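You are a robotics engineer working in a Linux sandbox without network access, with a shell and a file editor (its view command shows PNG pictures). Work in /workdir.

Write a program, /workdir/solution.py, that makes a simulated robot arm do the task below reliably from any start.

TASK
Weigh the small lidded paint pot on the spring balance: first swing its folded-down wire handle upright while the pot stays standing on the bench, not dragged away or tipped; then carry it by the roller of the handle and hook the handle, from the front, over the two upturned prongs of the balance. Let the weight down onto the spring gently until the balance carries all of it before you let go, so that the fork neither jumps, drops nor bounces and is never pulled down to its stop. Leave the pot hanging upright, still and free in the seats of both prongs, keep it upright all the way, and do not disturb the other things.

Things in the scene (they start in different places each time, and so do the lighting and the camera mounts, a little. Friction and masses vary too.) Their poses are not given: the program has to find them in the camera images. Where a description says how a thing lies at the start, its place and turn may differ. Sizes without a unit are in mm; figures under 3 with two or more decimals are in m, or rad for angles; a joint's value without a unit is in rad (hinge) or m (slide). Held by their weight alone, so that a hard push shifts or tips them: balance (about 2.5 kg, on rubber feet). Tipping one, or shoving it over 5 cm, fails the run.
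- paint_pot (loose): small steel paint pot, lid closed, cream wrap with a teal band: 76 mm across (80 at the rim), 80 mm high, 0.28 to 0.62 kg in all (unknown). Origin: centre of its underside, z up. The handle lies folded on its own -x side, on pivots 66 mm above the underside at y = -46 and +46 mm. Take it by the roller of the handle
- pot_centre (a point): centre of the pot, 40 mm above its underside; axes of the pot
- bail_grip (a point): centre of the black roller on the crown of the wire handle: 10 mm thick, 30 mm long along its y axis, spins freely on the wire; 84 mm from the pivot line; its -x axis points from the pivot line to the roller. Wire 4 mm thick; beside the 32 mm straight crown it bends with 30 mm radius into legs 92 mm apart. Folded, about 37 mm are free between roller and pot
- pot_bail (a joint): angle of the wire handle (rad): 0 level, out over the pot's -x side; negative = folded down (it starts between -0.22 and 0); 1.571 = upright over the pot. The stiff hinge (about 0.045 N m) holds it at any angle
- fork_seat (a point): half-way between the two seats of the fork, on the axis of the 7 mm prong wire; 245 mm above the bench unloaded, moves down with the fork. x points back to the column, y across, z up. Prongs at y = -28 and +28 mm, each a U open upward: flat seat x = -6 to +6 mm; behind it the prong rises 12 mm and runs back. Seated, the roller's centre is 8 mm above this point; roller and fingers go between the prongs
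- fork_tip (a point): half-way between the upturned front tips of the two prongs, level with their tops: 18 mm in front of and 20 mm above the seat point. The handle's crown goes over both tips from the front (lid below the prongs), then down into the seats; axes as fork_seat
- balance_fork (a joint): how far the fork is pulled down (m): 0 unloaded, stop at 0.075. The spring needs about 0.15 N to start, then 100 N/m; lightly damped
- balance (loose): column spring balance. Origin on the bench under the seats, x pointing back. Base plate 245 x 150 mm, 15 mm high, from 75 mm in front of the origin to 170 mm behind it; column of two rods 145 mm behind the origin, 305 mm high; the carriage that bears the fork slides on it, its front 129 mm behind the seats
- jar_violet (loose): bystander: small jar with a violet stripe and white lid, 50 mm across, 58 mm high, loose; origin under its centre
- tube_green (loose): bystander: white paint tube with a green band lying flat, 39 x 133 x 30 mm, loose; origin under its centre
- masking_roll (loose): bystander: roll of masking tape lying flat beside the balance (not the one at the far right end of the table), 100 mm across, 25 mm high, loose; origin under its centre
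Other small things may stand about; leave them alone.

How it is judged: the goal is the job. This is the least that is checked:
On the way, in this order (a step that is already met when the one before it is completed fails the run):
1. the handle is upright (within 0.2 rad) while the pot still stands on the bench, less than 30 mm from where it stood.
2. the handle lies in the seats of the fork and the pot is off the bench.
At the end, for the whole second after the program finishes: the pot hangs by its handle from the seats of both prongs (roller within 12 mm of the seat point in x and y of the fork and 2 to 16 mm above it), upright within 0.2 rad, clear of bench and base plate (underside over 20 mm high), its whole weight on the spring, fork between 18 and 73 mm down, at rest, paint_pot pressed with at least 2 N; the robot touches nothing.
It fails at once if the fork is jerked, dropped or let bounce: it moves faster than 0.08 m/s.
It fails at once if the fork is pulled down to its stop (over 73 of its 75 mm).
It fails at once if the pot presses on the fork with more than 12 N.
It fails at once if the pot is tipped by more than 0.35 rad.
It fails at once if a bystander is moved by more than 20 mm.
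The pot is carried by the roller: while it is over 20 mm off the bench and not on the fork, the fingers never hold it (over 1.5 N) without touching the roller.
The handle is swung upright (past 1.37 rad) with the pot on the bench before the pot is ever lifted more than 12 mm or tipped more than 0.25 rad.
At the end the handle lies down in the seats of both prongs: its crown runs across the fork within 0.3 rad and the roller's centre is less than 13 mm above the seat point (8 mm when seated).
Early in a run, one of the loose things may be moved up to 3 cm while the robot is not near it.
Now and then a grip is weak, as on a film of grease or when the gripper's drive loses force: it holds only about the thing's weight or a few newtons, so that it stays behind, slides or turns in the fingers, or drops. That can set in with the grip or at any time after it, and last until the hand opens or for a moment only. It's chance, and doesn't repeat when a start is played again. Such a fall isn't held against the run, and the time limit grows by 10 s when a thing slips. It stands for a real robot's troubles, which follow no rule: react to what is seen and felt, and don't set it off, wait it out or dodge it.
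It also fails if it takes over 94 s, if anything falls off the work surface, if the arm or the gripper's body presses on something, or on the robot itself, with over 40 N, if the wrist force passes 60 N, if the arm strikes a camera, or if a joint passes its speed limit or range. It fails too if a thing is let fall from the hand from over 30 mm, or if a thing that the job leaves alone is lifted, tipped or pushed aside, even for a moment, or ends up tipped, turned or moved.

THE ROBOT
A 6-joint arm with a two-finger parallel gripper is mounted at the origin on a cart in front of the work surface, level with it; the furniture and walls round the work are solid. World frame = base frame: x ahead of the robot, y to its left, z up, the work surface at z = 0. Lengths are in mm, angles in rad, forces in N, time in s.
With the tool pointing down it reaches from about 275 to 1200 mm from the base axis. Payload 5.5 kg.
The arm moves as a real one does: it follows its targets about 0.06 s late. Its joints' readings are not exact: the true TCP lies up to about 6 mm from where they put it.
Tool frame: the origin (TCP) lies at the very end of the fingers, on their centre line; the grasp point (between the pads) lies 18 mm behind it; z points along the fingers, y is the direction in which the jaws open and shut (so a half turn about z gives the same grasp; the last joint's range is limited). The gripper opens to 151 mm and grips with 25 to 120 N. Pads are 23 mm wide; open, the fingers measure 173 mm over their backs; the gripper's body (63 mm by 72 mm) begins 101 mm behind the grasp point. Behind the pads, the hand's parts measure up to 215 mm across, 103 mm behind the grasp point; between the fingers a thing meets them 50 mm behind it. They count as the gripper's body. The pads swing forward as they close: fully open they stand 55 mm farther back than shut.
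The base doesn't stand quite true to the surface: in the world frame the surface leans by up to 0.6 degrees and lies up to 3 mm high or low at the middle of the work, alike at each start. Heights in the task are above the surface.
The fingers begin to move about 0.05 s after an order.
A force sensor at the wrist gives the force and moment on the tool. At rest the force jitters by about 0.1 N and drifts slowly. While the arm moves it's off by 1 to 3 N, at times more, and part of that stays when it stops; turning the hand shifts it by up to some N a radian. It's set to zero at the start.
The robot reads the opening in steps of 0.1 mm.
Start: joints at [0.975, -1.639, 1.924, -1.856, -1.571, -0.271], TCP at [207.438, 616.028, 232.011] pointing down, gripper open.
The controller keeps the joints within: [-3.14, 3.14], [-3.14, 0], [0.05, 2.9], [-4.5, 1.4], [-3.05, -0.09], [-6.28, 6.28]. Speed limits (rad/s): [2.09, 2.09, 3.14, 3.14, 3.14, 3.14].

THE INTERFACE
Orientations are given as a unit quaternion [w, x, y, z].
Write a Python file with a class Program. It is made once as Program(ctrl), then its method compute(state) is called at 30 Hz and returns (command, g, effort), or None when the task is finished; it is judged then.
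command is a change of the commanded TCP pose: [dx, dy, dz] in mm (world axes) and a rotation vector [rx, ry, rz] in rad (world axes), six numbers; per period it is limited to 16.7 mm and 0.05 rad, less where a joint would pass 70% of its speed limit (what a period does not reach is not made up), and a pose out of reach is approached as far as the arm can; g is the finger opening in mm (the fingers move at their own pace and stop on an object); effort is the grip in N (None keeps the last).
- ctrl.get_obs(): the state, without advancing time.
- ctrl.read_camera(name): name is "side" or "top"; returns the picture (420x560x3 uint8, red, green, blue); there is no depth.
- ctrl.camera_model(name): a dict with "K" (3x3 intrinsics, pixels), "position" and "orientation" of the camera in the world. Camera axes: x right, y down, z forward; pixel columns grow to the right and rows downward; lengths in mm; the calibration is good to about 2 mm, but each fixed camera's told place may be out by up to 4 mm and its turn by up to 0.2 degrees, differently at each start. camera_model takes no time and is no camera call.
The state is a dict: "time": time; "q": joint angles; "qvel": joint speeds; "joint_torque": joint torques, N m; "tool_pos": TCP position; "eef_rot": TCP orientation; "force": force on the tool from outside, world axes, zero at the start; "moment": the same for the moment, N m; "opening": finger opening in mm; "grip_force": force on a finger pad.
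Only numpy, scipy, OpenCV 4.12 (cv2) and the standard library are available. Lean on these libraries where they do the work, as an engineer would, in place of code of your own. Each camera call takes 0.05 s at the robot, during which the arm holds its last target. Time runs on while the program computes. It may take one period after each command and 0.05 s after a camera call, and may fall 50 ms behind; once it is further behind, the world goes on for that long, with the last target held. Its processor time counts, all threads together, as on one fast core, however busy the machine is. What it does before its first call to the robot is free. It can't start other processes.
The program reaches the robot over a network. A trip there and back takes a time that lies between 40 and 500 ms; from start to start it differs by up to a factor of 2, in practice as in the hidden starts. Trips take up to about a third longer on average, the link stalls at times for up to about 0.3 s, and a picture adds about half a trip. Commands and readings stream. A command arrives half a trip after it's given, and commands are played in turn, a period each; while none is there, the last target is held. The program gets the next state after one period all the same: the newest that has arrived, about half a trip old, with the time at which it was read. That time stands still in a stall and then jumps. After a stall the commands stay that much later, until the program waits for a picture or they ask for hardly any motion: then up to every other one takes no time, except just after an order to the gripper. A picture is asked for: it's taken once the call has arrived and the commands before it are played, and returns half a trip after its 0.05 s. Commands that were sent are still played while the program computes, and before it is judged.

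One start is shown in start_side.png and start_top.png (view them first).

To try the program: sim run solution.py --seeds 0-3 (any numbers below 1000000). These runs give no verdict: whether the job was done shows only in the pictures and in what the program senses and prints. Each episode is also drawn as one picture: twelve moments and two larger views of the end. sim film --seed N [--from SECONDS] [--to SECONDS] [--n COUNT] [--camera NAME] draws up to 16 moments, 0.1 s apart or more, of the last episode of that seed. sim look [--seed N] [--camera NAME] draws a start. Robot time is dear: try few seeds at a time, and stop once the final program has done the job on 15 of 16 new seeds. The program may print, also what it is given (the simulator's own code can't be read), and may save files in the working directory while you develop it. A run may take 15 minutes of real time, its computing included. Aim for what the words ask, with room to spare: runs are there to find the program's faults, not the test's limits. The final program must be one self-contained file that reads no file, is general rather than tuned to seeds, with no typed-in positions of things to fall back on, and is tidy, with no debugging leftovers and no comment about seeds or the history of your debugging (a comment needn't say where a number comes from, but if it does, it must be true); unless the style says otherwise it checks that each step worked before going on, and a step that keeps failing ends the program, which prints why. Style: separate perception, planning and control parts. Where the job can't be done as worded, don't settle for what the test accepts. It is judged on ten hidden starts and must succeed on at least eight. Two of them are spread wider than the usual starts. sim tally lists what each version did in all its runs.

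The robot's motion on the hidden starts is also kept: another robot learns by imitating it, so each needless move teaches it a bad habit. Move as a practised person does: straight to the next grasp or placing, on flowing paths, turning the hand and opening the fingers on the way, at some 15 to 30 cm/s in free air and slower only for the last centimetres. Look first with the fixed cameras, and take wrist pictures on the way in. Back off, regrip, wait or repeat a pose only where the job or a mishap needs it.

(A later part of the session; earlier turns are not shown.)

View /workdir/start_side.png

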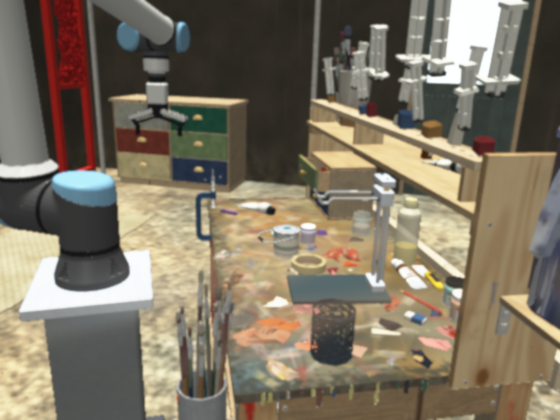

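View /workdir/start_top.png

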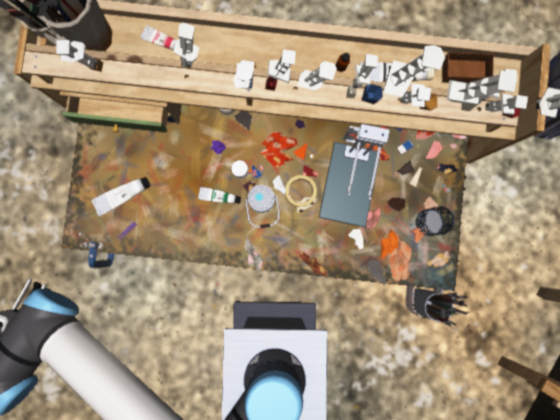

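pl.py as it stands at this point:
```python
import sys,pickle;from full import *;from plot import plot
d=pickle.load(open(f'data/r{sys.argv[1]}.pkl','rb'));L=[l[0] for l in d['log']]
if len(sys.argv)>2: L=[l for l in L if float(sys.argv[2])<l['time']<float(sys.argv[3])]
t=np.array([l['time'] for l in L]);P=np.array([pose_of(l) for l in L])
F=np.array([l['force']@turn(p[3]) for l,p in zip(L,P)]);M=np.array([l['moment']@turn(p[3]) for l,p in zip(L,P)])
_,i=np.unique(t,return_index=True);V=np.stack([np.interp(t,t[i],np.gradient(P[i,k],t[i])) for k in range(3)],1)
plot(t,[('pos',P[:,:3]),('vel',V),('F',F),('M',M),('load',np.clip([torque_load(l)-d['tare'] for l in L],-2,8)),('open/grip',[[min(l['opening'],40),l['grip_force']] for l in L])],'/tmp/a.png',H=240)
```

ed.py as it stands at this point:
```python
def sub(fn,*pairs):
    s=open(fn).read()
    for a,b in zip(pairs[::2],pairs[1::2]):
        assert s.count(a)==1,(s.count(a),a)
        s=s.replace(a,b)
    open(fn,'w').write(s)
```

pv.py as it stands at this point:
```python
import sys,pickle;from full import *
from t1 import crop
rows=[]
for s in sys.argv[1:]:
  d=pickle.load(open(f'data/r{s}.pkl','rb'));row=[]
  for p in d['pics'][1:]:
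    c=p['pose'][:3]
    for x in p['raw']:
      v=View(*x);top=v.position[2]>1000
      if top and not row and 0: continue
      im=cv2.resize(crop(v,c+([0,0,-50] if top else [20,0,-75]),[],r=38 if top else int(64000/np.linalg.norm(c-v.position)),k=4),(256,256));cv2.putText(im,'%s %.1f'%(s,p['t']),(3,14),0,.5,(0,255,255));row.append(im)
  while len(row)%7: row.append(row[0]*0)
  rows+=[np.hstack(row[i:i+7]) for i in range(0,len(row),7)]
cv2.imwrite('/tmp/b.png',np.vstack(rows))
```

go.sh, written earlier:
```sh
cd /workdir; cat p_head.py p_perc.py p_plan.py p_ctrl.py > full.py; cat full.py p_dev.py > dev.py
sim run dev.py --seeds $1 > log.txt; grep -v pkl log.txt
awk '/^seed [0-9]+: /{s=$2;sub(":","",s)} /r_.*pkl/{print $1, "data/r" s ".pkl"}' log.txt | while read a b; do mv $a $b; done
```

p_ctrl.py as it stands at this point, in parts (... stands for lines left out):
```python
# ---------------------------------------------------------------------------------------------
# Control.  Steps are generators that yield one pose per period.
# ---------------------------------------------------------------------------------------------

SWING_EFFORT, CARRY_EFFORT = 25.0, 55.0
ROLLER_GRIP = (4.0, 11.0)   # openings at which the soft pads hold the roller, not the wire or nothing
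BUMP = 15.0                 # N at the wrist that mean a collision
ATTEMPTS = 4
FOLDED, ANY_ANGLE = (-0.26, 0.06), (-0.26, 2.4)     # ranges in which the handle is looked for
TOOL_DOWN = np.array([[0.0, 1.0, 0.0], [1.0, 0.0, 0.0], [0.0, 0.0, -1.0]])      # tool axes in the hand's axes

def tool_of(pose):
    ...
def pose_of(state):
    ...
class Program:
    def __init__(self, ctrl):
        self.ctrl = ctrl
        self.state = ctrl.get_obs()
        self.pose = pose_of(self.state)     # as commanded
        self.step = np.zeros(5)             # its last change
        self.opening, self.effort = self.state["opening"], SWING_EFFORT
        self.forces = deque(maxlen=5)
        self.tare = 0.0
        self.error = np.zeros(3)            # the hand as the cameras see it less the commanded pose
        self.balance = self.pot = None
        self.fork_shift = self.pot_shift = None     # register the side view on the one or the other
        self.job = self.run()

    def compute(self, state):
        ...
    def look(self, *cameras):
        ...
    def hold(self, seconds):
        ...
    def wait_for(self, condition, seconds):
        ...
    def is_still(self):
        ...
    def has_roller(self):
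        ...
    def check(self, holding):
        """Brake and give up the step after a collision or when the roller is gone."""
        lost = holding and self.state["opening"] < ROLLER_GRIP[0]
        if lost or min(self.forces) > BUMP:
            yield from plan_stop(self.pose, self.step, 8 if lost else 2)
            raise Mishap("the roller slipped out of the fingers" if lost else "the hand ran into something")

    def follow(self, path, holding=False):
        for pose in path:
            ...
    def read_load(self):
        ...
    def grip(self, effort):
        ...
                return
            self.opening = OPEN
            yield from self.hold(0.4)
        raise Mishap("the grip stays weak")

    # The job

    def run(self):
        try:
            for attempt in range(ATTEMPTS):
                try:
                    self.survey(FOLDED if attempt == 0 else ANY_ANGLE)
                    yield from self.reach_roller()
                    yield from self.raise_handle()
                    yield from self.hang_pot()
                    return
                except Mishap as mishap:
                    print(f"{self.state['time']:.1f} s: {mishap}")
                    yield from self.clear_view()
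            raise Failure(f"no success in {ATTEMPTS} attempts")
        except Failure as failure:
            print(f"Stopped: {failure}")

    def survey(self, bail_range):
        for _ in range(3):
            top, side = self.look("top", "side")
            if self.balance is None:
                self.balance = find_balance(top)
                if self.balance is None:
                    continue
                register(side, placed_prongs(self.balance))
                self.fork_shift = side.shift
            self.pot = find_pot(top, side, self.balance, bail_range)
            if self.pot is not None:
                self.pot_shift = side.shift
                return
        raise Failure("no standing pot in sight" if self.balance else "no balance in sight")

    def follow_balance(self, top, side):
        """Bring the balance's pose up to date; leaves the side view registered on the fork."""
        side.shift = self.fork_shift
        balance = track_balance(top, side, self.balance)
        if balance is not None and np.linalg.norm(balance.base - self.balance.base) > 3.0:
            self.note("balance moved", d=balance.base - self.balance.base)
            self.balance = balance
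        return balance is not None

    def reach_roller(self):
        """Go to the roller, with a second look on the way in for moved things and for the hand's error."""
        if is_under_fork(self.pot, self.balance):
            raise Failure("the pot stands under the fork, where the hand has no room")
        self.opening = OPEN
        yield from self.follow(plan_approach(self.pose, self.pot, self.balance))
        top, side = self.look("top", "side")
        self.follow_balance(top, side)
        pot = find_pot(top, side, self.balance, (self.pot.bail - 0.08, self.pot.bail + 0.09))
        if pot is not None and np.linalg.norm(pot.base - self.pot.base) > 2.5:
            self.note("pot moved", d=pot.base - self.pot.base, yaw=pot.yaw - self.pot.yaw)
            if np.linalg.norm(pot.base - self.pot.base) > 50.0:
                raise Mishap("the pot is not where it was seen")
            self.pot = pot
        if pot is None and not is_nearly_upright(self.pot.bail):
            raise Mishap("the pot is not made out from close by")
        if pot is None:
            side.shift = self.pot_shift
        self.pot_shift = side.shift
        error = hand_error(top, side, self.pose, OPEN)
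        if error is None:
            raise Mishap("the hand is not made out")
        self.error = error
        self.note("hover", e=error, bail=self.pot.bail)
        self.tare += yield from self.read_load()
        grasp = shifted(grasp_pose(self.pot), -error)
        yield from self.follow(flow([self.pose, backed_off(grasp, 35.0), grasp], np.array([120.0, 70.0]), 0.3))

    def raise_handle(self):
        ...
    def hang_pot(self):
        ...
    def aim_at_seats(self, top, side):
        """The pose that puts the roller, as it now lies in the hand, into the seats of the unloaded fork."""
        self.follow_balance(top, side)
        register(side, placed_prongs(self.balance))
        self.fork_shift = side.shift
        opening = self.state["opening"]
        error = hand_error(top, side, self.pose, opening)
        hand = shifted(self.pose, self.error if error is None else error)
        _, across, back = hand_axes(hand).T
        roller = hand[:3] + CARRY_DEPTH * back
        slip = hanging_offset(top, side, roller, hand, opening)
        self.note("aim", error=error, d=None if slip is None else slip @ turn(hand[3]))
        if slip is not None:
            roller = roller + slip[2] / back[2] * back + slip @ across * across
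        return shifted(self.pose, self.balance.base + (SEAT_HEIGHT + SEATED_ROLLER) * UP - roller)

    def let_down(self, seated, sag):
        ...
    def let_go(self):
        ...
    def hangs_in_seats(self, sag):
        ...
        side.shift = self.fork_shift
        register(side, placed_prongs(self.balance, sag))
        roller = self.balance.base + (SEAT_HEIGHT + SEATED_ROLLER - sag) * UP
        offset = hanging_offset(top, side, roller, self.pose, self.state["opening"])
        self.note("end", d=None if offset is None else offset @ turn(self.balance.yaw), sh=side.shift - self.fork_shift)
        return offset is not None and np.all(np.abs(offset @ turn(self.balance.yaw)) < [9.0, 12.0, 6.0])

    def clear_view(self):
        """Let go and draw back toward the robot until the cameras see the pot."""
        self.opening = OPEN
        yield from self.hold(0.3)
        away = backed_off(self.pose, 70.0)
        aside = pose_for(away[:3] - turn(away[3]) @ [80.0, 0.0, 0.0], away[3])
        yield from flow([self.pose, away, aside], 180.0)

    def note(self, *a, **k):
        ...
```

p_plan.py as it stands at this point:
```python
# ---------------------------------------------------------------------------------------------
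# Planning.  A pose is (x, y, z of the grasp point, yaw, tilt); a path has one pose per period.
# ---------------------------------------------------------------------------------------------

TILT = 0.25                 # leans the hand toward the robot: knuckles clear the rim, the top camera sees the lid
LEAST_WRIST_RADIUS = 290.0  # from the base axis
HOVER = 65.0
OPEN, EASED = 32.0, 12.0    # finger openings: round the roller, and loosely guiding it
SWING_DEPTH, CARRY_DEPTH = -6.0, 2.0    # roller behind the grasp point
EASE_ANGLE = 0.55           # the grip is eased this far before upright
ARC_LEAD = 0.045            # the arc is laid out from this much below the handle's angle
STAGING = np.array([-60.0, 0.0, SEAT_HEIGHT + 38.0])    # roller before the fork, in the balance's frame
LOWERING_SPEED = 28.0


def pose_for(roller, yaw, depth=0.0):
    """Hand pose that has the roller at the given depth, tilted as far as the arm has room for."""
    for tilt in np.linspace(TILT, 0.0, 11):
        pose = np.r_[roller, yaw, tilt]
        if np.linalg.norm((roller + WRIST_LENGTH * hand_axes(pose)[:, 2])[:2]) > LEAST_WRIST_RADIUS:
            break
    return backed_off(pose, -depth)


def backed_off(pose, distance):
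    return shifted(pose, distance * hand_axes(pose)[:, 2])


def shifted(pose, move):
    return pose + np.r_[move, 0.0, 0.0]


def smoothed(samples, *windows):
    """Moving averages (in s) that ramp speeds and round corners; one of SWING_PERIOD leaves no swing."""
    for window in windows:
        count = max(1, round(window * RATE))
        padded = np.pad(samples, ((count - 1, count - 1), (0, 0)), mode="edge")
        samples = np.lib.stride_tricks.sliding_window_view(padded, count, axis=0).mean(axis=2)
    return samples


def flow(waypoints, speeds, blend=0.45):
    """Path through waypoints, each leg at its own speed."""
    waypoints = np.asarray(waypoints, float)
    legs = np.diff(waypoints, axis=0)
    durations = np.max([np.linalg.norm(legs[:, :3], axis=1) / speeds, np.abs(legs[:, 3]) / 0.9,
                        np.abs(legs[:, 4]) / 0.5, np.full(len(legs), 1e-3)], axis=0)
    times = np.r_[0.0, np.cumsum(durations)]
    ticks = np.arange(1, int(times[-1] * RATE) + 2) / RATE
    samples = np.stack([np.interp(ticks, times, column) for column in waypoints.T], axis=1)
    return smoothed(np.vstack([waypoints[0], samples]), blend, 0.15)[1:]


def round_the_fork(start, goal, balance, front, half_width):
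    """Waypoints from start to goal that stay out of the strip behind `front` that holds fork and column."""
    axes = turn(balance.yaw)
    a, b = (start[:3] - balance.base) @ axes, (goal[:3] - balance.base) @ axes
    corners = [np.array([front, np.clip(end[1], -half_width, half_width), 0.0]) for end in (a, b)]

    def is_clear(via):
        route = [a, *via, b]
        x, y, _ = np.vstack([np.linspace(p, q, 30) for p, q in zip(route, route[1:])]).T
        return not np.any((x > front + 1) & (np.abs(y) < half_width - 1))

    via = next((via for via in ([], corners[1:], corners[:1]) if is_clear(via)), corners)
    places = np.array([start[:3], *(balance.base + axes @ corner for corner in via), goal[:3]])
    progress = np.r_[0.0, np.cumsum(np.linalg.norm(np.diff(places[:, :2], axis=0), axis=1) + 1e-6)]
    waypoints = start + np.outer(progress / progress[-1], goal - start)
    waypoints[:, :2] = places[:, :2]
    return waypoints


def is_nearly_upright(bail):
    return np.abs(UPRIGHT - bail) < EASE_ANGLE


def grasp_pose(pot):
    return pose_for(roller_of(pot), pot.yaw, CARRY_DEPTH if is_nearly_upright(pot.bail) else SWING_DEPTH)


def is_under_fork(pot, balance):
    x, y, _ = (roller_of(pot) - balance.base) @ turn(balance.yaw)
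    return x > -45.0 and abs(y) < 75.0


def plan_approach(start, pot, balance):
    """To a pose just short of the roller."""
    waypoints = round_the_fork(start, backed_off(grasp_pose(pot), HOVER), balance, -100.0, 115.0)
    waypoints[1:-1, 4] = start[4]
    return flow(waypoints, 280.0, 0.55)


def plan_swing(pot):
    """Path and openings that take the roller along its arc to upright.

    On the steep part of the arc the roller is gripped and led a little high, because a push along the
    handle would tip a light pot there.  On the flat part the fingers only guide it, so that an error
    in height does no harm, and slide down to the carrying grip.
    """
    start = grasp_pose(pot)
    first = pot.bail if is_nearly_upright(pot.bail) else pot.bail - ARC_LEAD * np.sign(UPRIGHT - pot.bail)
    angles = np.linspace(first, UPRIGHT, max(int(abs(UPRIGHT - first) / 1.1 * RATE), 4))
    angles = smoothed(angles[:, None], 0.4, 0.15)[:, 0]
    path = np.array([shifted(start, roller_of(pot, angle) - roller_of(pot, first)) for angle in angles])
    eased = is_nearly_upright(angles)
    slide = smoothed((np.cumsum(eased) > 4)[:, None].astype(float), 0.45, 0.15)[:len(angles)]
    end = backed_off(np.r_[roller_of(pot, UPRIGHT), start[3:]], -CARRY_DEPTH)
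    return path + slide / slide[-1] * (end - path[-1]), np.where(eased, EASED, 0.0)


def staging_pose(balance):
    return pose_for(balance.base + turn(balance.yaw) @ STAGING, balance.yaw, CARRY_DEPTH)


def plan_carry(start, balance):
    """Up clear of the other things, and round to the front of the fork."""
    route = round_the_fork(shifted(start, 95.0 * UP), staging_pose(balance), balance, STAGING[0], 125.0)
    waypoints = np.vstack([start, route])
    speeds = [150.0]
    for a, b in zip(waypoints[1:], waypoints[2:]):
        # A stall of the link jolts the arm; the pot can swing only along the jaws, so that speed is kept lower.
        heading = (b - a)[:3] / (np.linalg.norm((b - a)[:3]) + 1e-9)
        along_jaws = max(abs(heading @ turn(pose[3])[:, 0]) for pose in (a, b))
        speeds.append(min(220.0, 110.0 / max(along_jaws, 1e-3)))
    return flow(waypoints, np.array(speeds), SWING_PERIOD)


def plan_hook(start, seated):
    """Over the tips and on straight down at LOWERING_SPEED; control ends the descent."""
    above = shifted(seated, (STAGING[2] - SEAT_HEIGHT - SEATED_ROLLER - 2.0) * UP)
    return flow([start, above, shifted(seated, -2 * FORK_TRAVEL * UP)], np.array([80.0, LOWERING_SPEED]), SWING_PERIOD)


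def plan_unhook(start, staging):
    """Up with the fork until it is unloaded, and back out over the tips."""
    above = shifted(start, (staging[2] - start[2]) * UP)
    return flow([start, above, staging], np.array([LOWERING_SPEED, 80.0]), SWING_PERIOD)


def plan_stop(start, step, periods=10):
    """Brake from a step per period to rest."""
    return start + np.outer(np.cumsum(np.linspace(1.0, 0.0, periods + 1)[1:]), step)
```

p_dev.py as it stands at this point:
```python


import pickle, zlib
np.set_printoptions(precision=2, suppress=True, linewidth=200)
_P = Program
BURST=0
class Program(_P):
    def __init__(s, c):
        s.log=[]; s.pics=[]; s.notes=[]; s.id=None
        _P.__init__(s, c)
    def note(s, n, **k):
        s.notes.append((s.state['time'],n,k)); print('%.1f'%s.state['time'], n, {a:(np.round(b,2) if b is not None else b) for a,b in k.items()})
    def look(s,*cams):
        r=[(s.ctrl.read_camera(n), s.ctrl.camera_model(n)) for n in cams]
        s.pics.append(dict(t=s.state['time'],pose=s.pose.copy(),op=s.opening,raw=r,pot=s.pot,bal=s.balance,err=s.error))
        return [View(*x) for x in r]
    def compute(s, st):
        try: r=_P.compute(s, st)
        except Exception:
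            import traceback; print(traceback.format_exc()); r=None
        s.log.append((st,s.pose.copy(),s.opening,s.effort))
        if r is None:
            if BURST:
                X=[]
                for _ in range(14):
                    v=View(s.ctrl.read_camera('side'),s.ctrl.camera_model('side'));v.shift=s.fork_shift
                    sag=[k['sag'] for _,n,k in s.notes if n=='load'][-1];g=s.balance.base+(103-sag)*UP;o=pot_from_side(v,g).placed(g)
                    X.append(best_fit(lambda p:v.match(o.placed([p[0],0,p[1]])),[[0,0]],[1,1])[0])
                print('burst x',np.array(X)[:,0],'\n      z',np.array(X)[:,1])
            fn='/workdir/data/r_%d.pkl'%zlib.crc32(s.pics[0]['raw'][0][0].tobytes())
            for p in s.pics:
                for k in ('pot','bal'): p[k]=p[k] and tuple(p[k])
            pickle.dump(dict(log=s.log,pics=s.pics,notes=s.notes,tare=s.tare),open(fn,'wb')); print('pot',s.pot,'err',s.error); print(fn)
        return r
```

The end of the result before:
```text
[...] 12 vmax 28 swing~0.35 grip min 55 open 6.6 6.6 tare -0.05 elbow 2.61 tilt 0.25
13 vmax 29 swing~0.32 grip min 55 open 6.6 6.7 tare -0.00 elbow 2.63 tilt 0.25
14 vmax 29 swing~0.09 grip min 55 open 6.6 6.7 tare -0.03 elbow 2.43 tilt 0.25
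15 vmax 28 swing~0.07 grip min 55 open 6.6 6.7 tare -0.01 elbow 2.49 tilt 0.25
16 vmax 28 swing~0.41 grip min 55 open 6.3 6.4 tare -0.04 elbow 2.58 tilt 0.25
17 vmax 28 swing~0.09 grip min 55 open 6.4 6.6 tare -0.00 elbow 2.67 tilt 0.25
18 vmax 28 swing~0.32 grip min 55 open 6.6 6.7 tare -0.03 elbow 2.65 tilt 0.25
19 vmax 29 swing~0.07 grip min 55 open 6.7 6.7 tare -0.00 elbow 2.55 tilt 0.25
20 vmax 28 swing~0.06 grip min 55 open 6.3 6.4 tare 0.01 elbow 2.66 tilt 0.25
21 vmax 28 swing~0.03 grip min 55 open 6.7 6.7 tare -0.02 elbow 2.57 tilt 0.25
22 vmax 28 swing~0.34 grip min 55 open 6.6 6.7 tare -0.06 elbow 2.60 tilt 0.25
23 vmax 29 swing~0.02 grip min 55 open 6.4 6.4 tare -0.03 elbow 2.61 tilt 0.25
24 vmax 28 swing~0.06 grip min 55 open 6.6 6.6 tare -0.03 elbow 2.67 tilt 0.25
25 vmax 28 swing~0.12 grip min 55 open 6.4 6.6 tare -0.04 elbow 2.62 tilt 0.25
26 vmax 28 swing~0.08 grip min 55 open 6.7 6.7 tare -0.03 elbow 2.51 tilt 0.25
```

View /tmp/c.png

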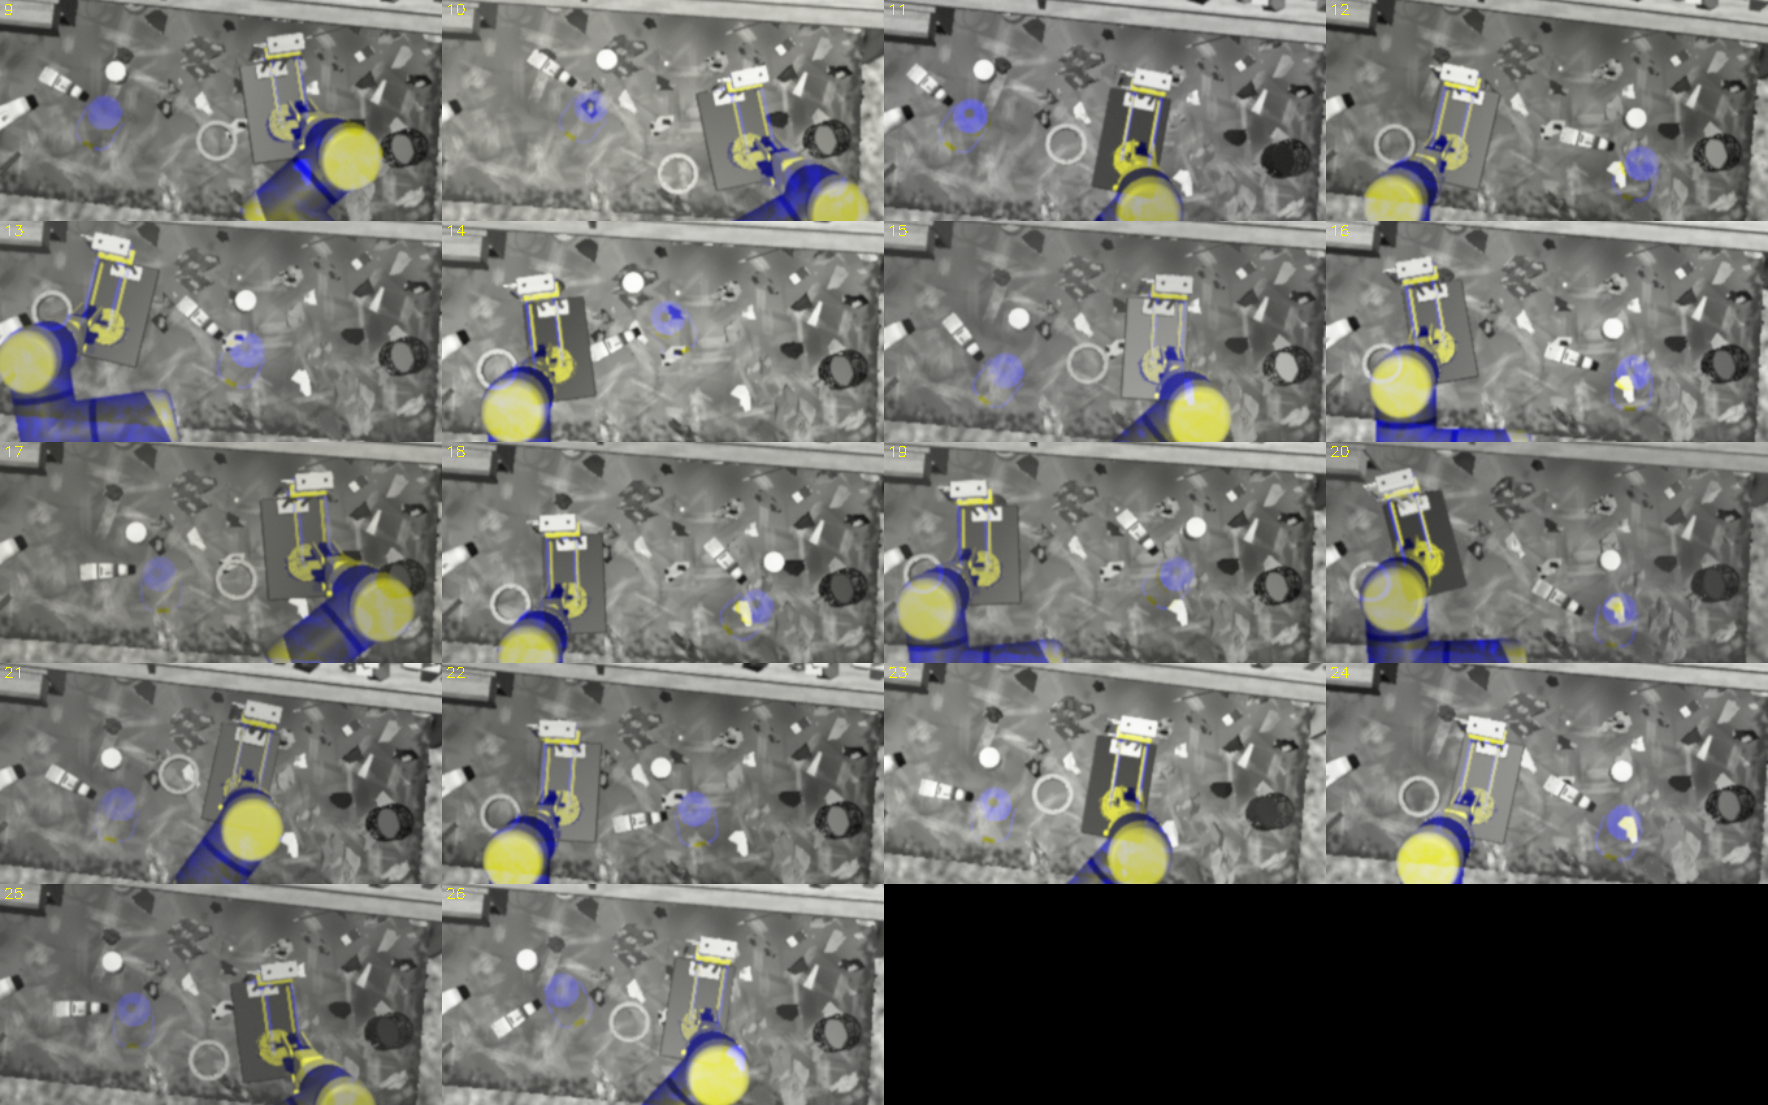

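```bash
cd /workdir; python3 pl.py 16 9 15; cp /tmp/a.png /tmp/b.png; python3 pl.py 22 0 15
```

View /tmp/b.png

View /tmp/a.png

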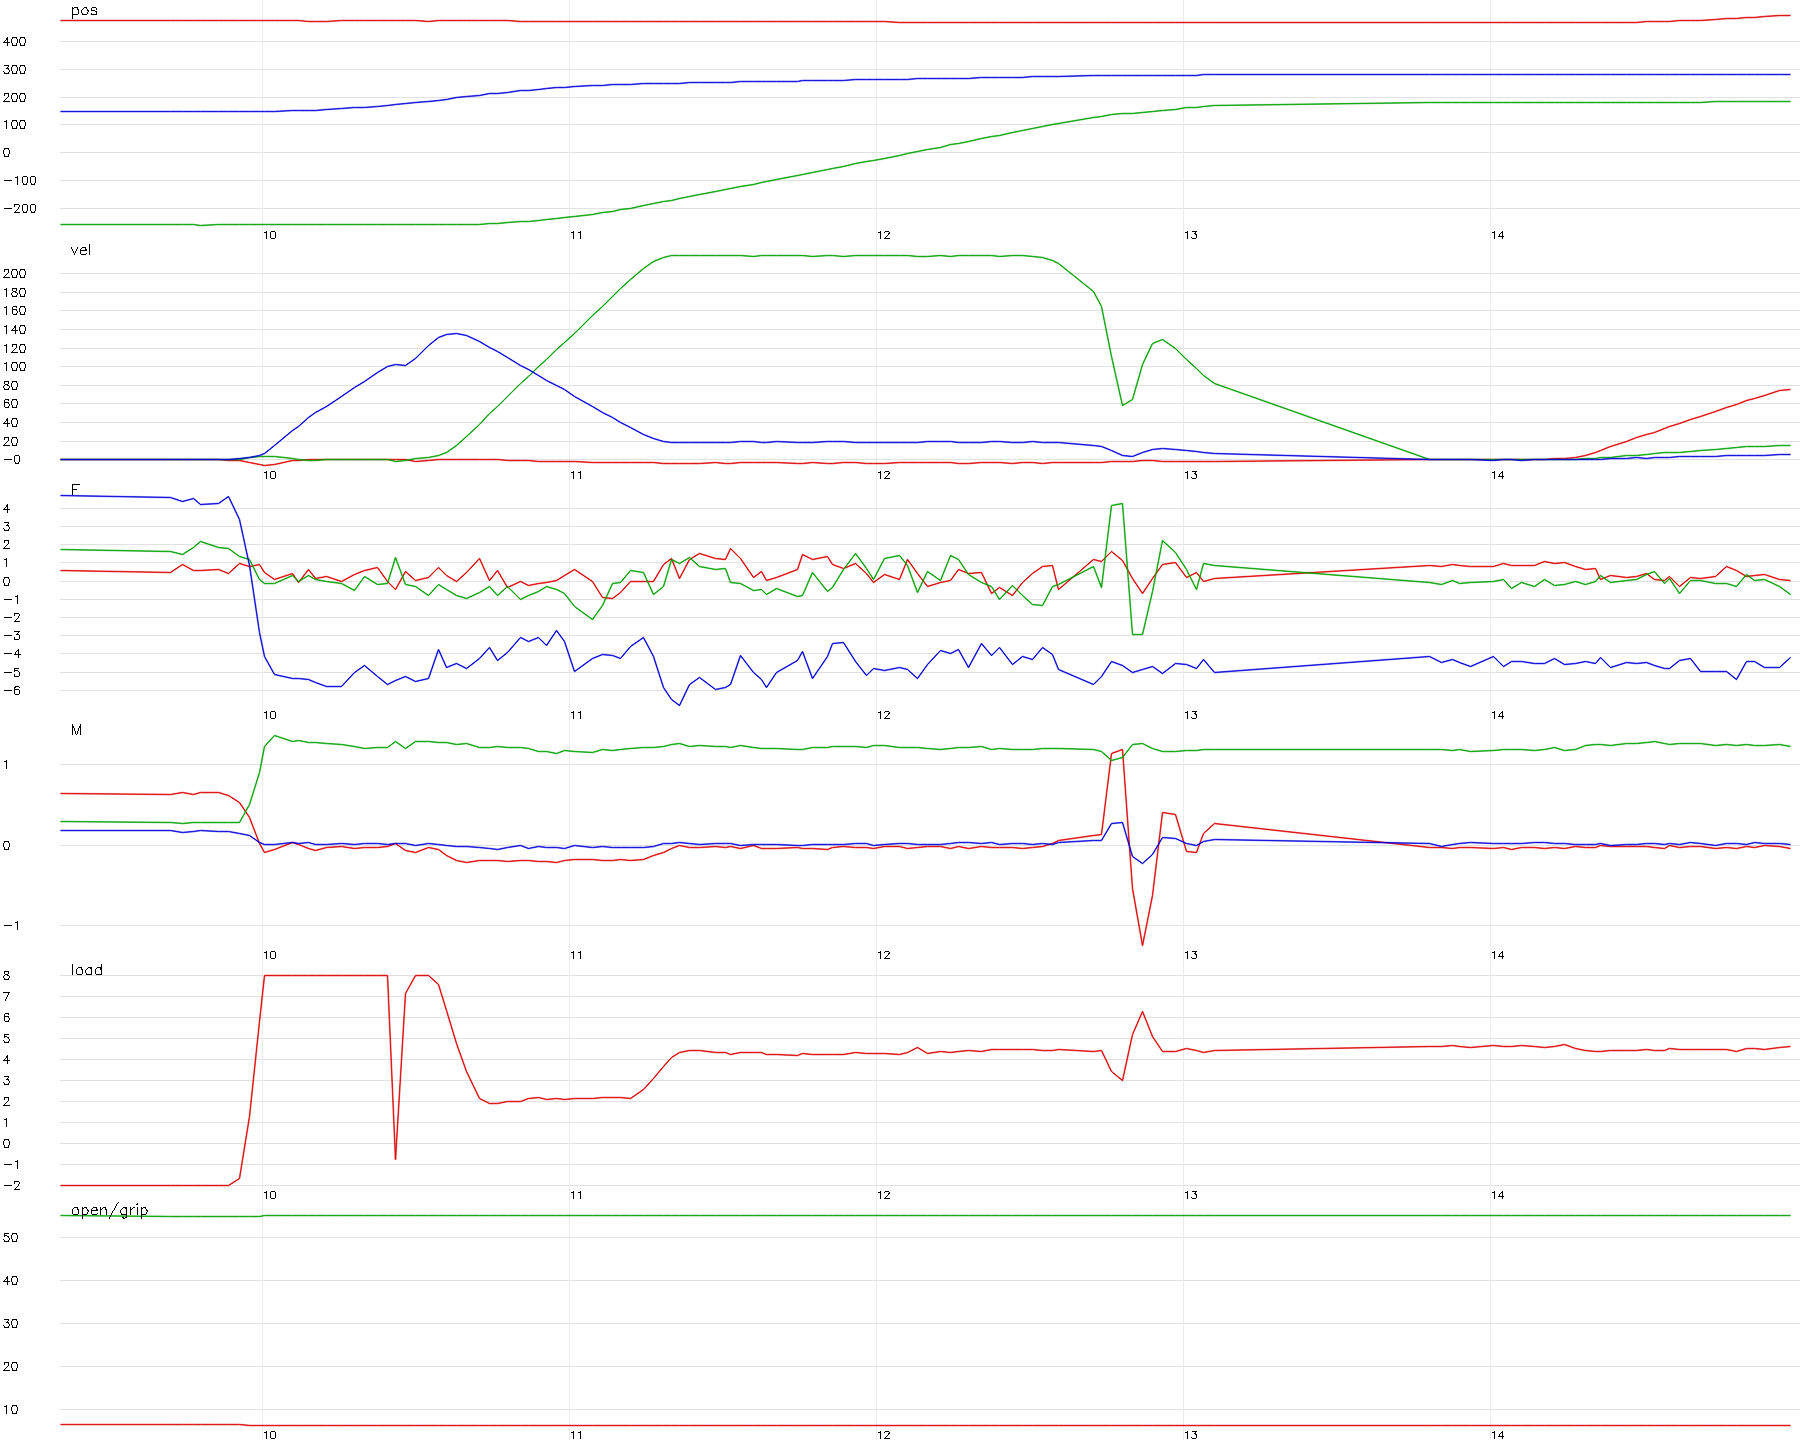

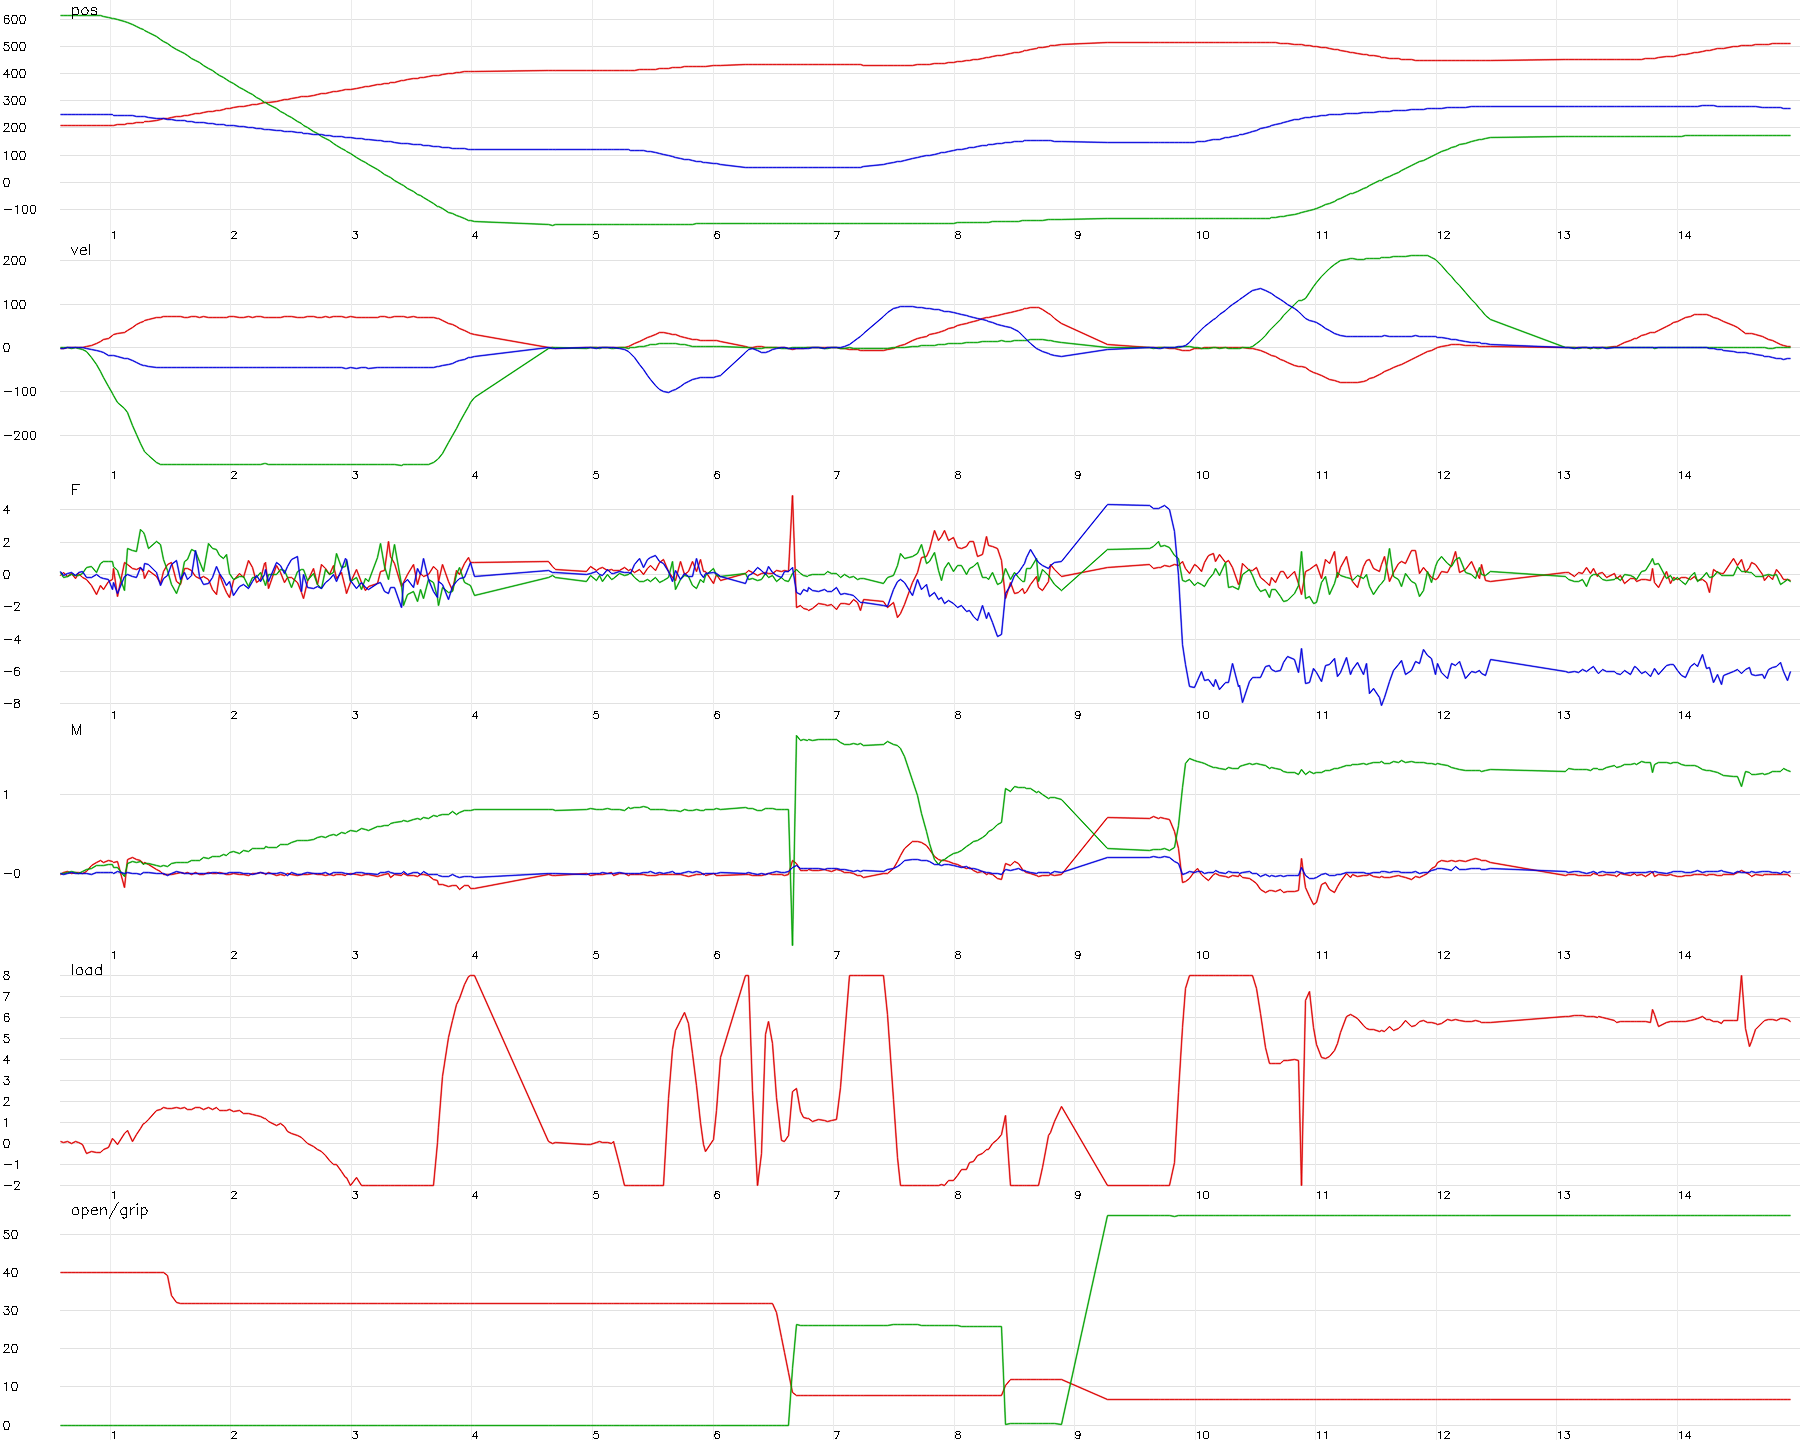

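```bash
cd /workdir; python3 - <<'E'
from ed import sub
s=open('p_ctrl.py').read()
a=s.index("    def run(self)");b=s.index("    def follow_balance")
s=s[:a]+'''    def run(self):
        try:
            self.find_things()
            for _ in range(ATTEMPTS):
                try:
                    yield from self.reach_roller()
                    yield from self.raise_handle()
                    yield from self.hang_pot()
                    return
                except Mishap as mishap:
                    print(f"{self.state['time']:.1f} s: {mishap}")
                yield from self.find_pot_again()
            raise Failure(f"no success in {ATTEMPTS} attempts")
        except Failure as failure:
            print(f"Stopped: {failure}")

    def find_things(self):
        for _ in range(3):
            top, side = self.look("top", "side")
            self.balance = find_balance(top)
            if self.balance is not None:
                register(side, placed_prongs(self.balance))
                self.fork_shift = side.shift
                if self.locate_pot(top, side, FOLDED):
                    return
        raise Failure("no standing pot in sight" if self.balance else "no balance in sight")

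    def locate_pot(self, top, side, bail_range):
        self.pot = find_pot(top, side, self.balance, bail_range)
        self.pot_shift = side.shift
        return self.pot is not None

    def find_pot_again(self):
        """Let go, draw back until the cameras see the pot, and find it with its handle at any angle."""
        self.opening = OPEN
        yield from self.hold(0.3)
        yield from plan_withdrawal(self.pose)
        if not (yield from self.wait_for(self.is_still, 1.5)):
            self.pose = pose_of(self.state)
        if not self.locate_pot(*self.look("top", "side"), ANY_ANGLE):
            yield from plan_transit(self.pose, self.home, self.balance)
            if not self.locate_pot(*self.look("top", "side"), ANY_ANGLE):
                raise Failure("no standing pot in sight")

'''+s[b:]
a=s.index("        self.follow_balance(top, side)\n        pot = find_pot");b=s.index("        error = hand_error(top, side, self.pose, OPEN)")
s=s[:a]+'''        self.follow_balance(top, side)
        if self.pot.bail < FOLDED[1] + 0.2:     # over a raised handle the hand hides the lid
            self.follow_pot(top, side)
        side.shift = self.pot_shift
'''+s[b:]
a=s.index("    def clear_view");b=s.index("    def note")
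s=s[:a]+s[b:]
open('p_ctrl.py','w').write(s)
sub('p_ctrl.py','''    def reach_roller''','''    def follow_pot(self, top, side):
        """Bring the pot's pose up to date; if it has stayed, the earlier, unhindered view of the handle counts."""
        known = self.pot
        if not self.locate_pot(top, side, (known.bail - 0.08, known.bail + 0.09)):
            raise Mishap("the pot is not made out from close by")
        moved = np.linalg.norm(self.pot.base - known.base)
        self.note("potmove", d=moved, yaw=self.pot.yaw - known.yaw, bail=self.pot.bail - known.bail)
        if moved > 50.0:
            raise Mishap("the pot is not where it was seen")
        if moved < 2.5 and abs(self.pot.yaw - known.yaw) < 0.1:
            self.pot = known

    def reach_roller''',
"plan_approach(self.pose, self.pot, self.balance))","plan_transit(self.pose, backed_off(grasp_pose(self.pot), HOVER), self.balance))",
"self.pose = pose_of(self.state)     # as commanded","self.pose = pose_of(self.state)     # as commanded\n        self.home = self.pose",
'''"the hand ran into something")
''','''"the hand ran into something")
        if holding and self.carrying and self.state["grip_force"] < 0.5 * CARRY_EFFORT:
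            self.effort = FIRM_EFFORT
''',"SWING_EFFORT, CARRY_EFFORT = 25.0, 55.0","SWING_EFFORT, CARRY_EFFORT, FIRM_EFFORT = 25.0, 55.0, 80.0","holding and self.carrying and","holding and self.effort == CARRY_EFFORT and",
'''            raise Failure("the pot stands under the fork, where the hand has no room")
        self.opening = OPEN''','''            raise Failure("the pot stands under the fork, where the hand has no room")
        self.opening, self.effort = OPEN, SWING_EFFORT''')
sub('p_plan.py','''def plan_approach(start, pot, balance):
    """To a pose just short of the roller."""
    waypoints = round_the_fork(start, backed_off(grasp_pose(pot), HOVER), balance, -100.0, 115.0)
''','''def plan_transit(start, goal, balance):
    """A move of the empty hand; it tilts on the last leg, away from the robot's base."""
    waypoints = round_the_fork(start, goal, balance, -100.0, 115.0)
''',"def plan_stop",'''def plan_withdrawal(start):
    """Up off the roller and back toward the robot."""
    away = backed_off(start, 70.0)
    aside = away[:3] - turn(away[3]) @ [80.0, 0.0, 0.0]
    aside[:2] *= max(1.0, (LEAST_WRIST_RADIUS + 30.0) / np.linalg.norm(aside[:2]))
    return flow([start, away, pose_for(aside, away[3])], 180.0)


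def plan_stop''')
sub('p_dev.py',"BURST=0","BURST=0\nFAULTS=open('/workdir/faults.txt').read().split()\nimport os",
"        _P.__init__(s, c)\n","""        s.fault=None; s.fk=None; s.ticks=None
        _P.__init__(s, c)
    def find_things(s):
        _P.find_things(s)
        import json
        for f in FAULTS:
            x,y,n=f.split(',')
            if abs(s.pot.base[0]-float(x))<3 and abs(s.pot.base[1]-float(y))<3: s.fault=n; print('FAULT',n)
        if s.fault=='nudge':
            s.pot=s.pot._replace(base=s.pot.base+[22,-20,0],yaw=s.pot.yaw+.15); s.balance=s.balance._replace(base=s.balance.base+[24,18,0],yaw=s.balance.yaw+.05)
    def aim_at_seats(s,t,v):
        p=_P.aim_at_seats(s,t,v)
        if s.fault=='aim': s.fault=None; p=p+[20,0,0,0,0]
        return p
""","        s.log.append((st","""        if r is not None and s.fault in ('lift','mid','stage','slip','swing'):
            z=s.pose[2]; n=[x[1] for x in s.notes]
            go={'lift':'drift' in n and z>160,'mid':'drift' in n and z>258,'stage':'aim' in n,'slip':'drift' in n and z>258,'swing':z>105 and 'hover' in n and s.opening==0}[s.fault]
            if go and s.fk is None: s.fk={'slip':2,'swing':12}.get(s.fault,8)
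            if s.fk: s.fk-=1; r=(r[0],{'slip':11,'swing':30}.get(s.fault,16),r[2])
        s.log.append((st""")
E
echo "598,99,lift 528,-273,mid 481,224,stage 579,-303,nudge 598,190,aim 588,139,swing 536,158,slip" > faults.txt
bash go.sh 0-4; bash go.sh 6; bash go.sh 8; python3 pv.py 0 1 2
```

View /tmp/b.png

```text
seed 0: ran (28.77 s, 0.23 s of it while the program computed)
  peaks : {'wrist_N': 6.1, 'joint_speed': 0.32}
    FAULT lift
    3.2 potmove {'d': (0.1), 'yaw': (-0.0), 'bail': (0.0)}
    3.2 hover {'e': ([ 1.8 ,  0.09, -2.21]), 'bail': (-0.01)}
    7.7 drift {'d': (-3.84)}
    8.8 s: the roller slipped out of the fingers
    12.4 hover {'e': ([ 2.68, -1.02, -3.4 ]), 'bail': (1.56)}
    15.1 drift {'d': (0.08)}
    19.6 aim {'error': ([ 3.98,  0.98, -2.34]), 'd': ([ 0.44,  0.42, -1.18])}
    24.4 load {'load': (-0.02), 'sag': (48.27), 'miss': (1.26)}
    26.7 end {'d': ([ 0.28,  0.78, -1.4 ]), 'sh': ([-0.05, -0.25])}
    The pot hangs on the balance: 0.51 kg, fork about 48 mm down.
seed 1: ran (18.88 s, 0.16 s of it while the program computed)
  peaks : {'wrist_N': 5.51, 'joint_speed': 0.51}
    FAULT mid
    4.5 potmove {'d': (0.12), 'yaw': (0.01), 'bail': (0.0)}
    4.5 hover {'e': ([-5.31,  7.21,  2.39]), 'bail': (-0.22)}
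    9.2 drift {'d': (-5.75)}
    11.9 s: the roller slipped out of the fingers
    Stopped: no standing pot in sight
    pot None err [-5.31  7.21  2.39]
seed 2: ran (17.04 s, 0.12 s of it while the program computed)
  peaks : {'wrist_N': 8.33, 'joint_speed': 0.3}
    FAULT stage
    2.8 potmove {'d': (0.08), 'yaw': (-0.0), 'bail': (0.0)}
    2.8 hover {'e': ([ 1.05,  1.71, -1.39]), 'bail': (-0.06)}
    7.9 drift {'d': (-1.15)}
    11.5 aim {'error': ([ 5.07,  0.93, -2.15]), 'd': ([-0.38, -0.1 ,  0.17])}
    12.7 load {'load': (0.03), 'sag': (55.83), 'miss': (-78.86)}
    15.0 end {'d': ([-6.25, -1.54,  2.93]), 'sh': ([-4.44, -5.9 ])}
    The pot hangs on the balance: 0.58 kg, fork about 56 mm down.
seed 3: ran (22.22 s, 0.16 s of it while the program computed)
  peaks : {'wrist_N': 5.26, 'joint_speed': 0.39}
    FAULT nudge
    4.7 balance moved {'d': ([-24.21, -17.93,   0.  ])}
    4.7 potmove {'d': (29.4), 'yaw': (-0.17), 'bail': (0.03)}
    4.7 hover {'e': ([-2.87, -1.1 ,  0.91]), 'bail': (-0.17)}
    9.5 drift {'d': (-0.34)}
    14.0 aim {'error': ([ 1.13, -3.96, -4.  ]), 'd': ([-1.53,  2.08,  1.7 ])}
    18.1 load {'load': (-0.1), 'sag': (36.42), 'miss': (1.14)}
    20.4 end {'d': ([-0.07, -0.63, -0.1 ]), 'sh': ([ 0.13, -0.25])}
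    The pot hangs on the balance: 0.39 kg, fork about 36 mm down.
seed 4: ran (30.81 s, 0.05 s of it while the program computed)
  peaks : {'wrist_N': 5.5, 'joint_speed': 0.27}
    FAULT aim
    3.0 potmove {'d': (0.16), 'yaw': (-0.01), 'bail': (-0.0)}
    3.0 hover {'e': ([-5.47,  1.85, -0.97]), 'bail': (-0.09)}
    8.1 drift {'d': (-3.52)}
    12.0 aim {'error': ([-3.76,  3.15, -1.59]), 'd': ([-0.84, -0.05,  0.64])}
    16.4 load {'load': (-0.0), 'sag': (47.72), 'miss': (-11.72)}
    16.4 end {'d': ([17.8 ,  2.6 , 10.17]), 'sh': ([ 0.69, -0.6 ])}
    16.4 s: the handle missed the seats
    21.9 aim {'error': ([-3.75,  3.13, -1.15]), 'd': ([-0.63,  0.01,  0.27])}
    26.5 load {'load': (-0.06), 'sag': (47.81), 'miss': (1.5)}
    28.8 end {'d': ([-1.48,  0.47, -2.92]), 'sh': ([ 0.04, -0.44])}
    The pot hangs on the balance: 0.50 kg, fork about 48 mm down.
5 run
seed 6: ran (26.98 s, 0.2 s of it while the program computed)
  peaks : {'wrist_N': 7.05, 'joint_speed': 0.29}
    FAULT swing
    3.0 potmove {'d': (0.07), 'yaw': (-0.01), 'bail': (-0.0)}
    3.0 hover {'e': ([-1.81, -2.12, -3.05]), 'bail': (-0.18)}
    7.1 s: the roller slipped out of the fingers
    10.5 hover {'e': ([-1.6 , -2.21, -3.16]), 'bail': (0.35)}
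    14.9 drift {'d': (-3.21)}
    18.8 aim {'error': ([ 0.53, -1.22, -2.34]), 'd': ([ 0.76, -0.33, -0.28])}
    22.8 load {'load': (-0.03), 'sag': (32.11), 'miss': (1.31)}
    25.1 end {'d': ([ 0.06,  0.16, -1.63]), 'sh': ([ 0.19, -0.01])}
    The pot hangs on the balance: 0.34 kg, fork about 32 mm down.
1 run
seed 8: ran (20.74 s, 0.05 s of it while the program computed)
  peaks : {'wrist_N': 5.95, 'joint_speed': 0.34}
    FAULT slip
    3.1 potmove {'d': (0.05), 'yaw': (-0.0), 'bail': (-0.0)}
    3.1 hover {'e': ([-3.08, -2.31, -1.47]), 'bail': (-0.11)}
    8.2 drift {'d': (-4.33)}
    12.0 aim {'error': ([-2.32, -3.19, -2.59]), 'd': ([  4.37,   1.07, -17.24])}
    16.3 load {'load': (-0.05), 'sag': (38.3), 'miss': (2.35)}
    18.6 end {'d': ([-0.02,  0.16, -1.52]), 'sh': ([-0.13, -0.02])}
    The pot hangs on the balance: 0.41 kg, fork about 38 mm down.
1 run
```

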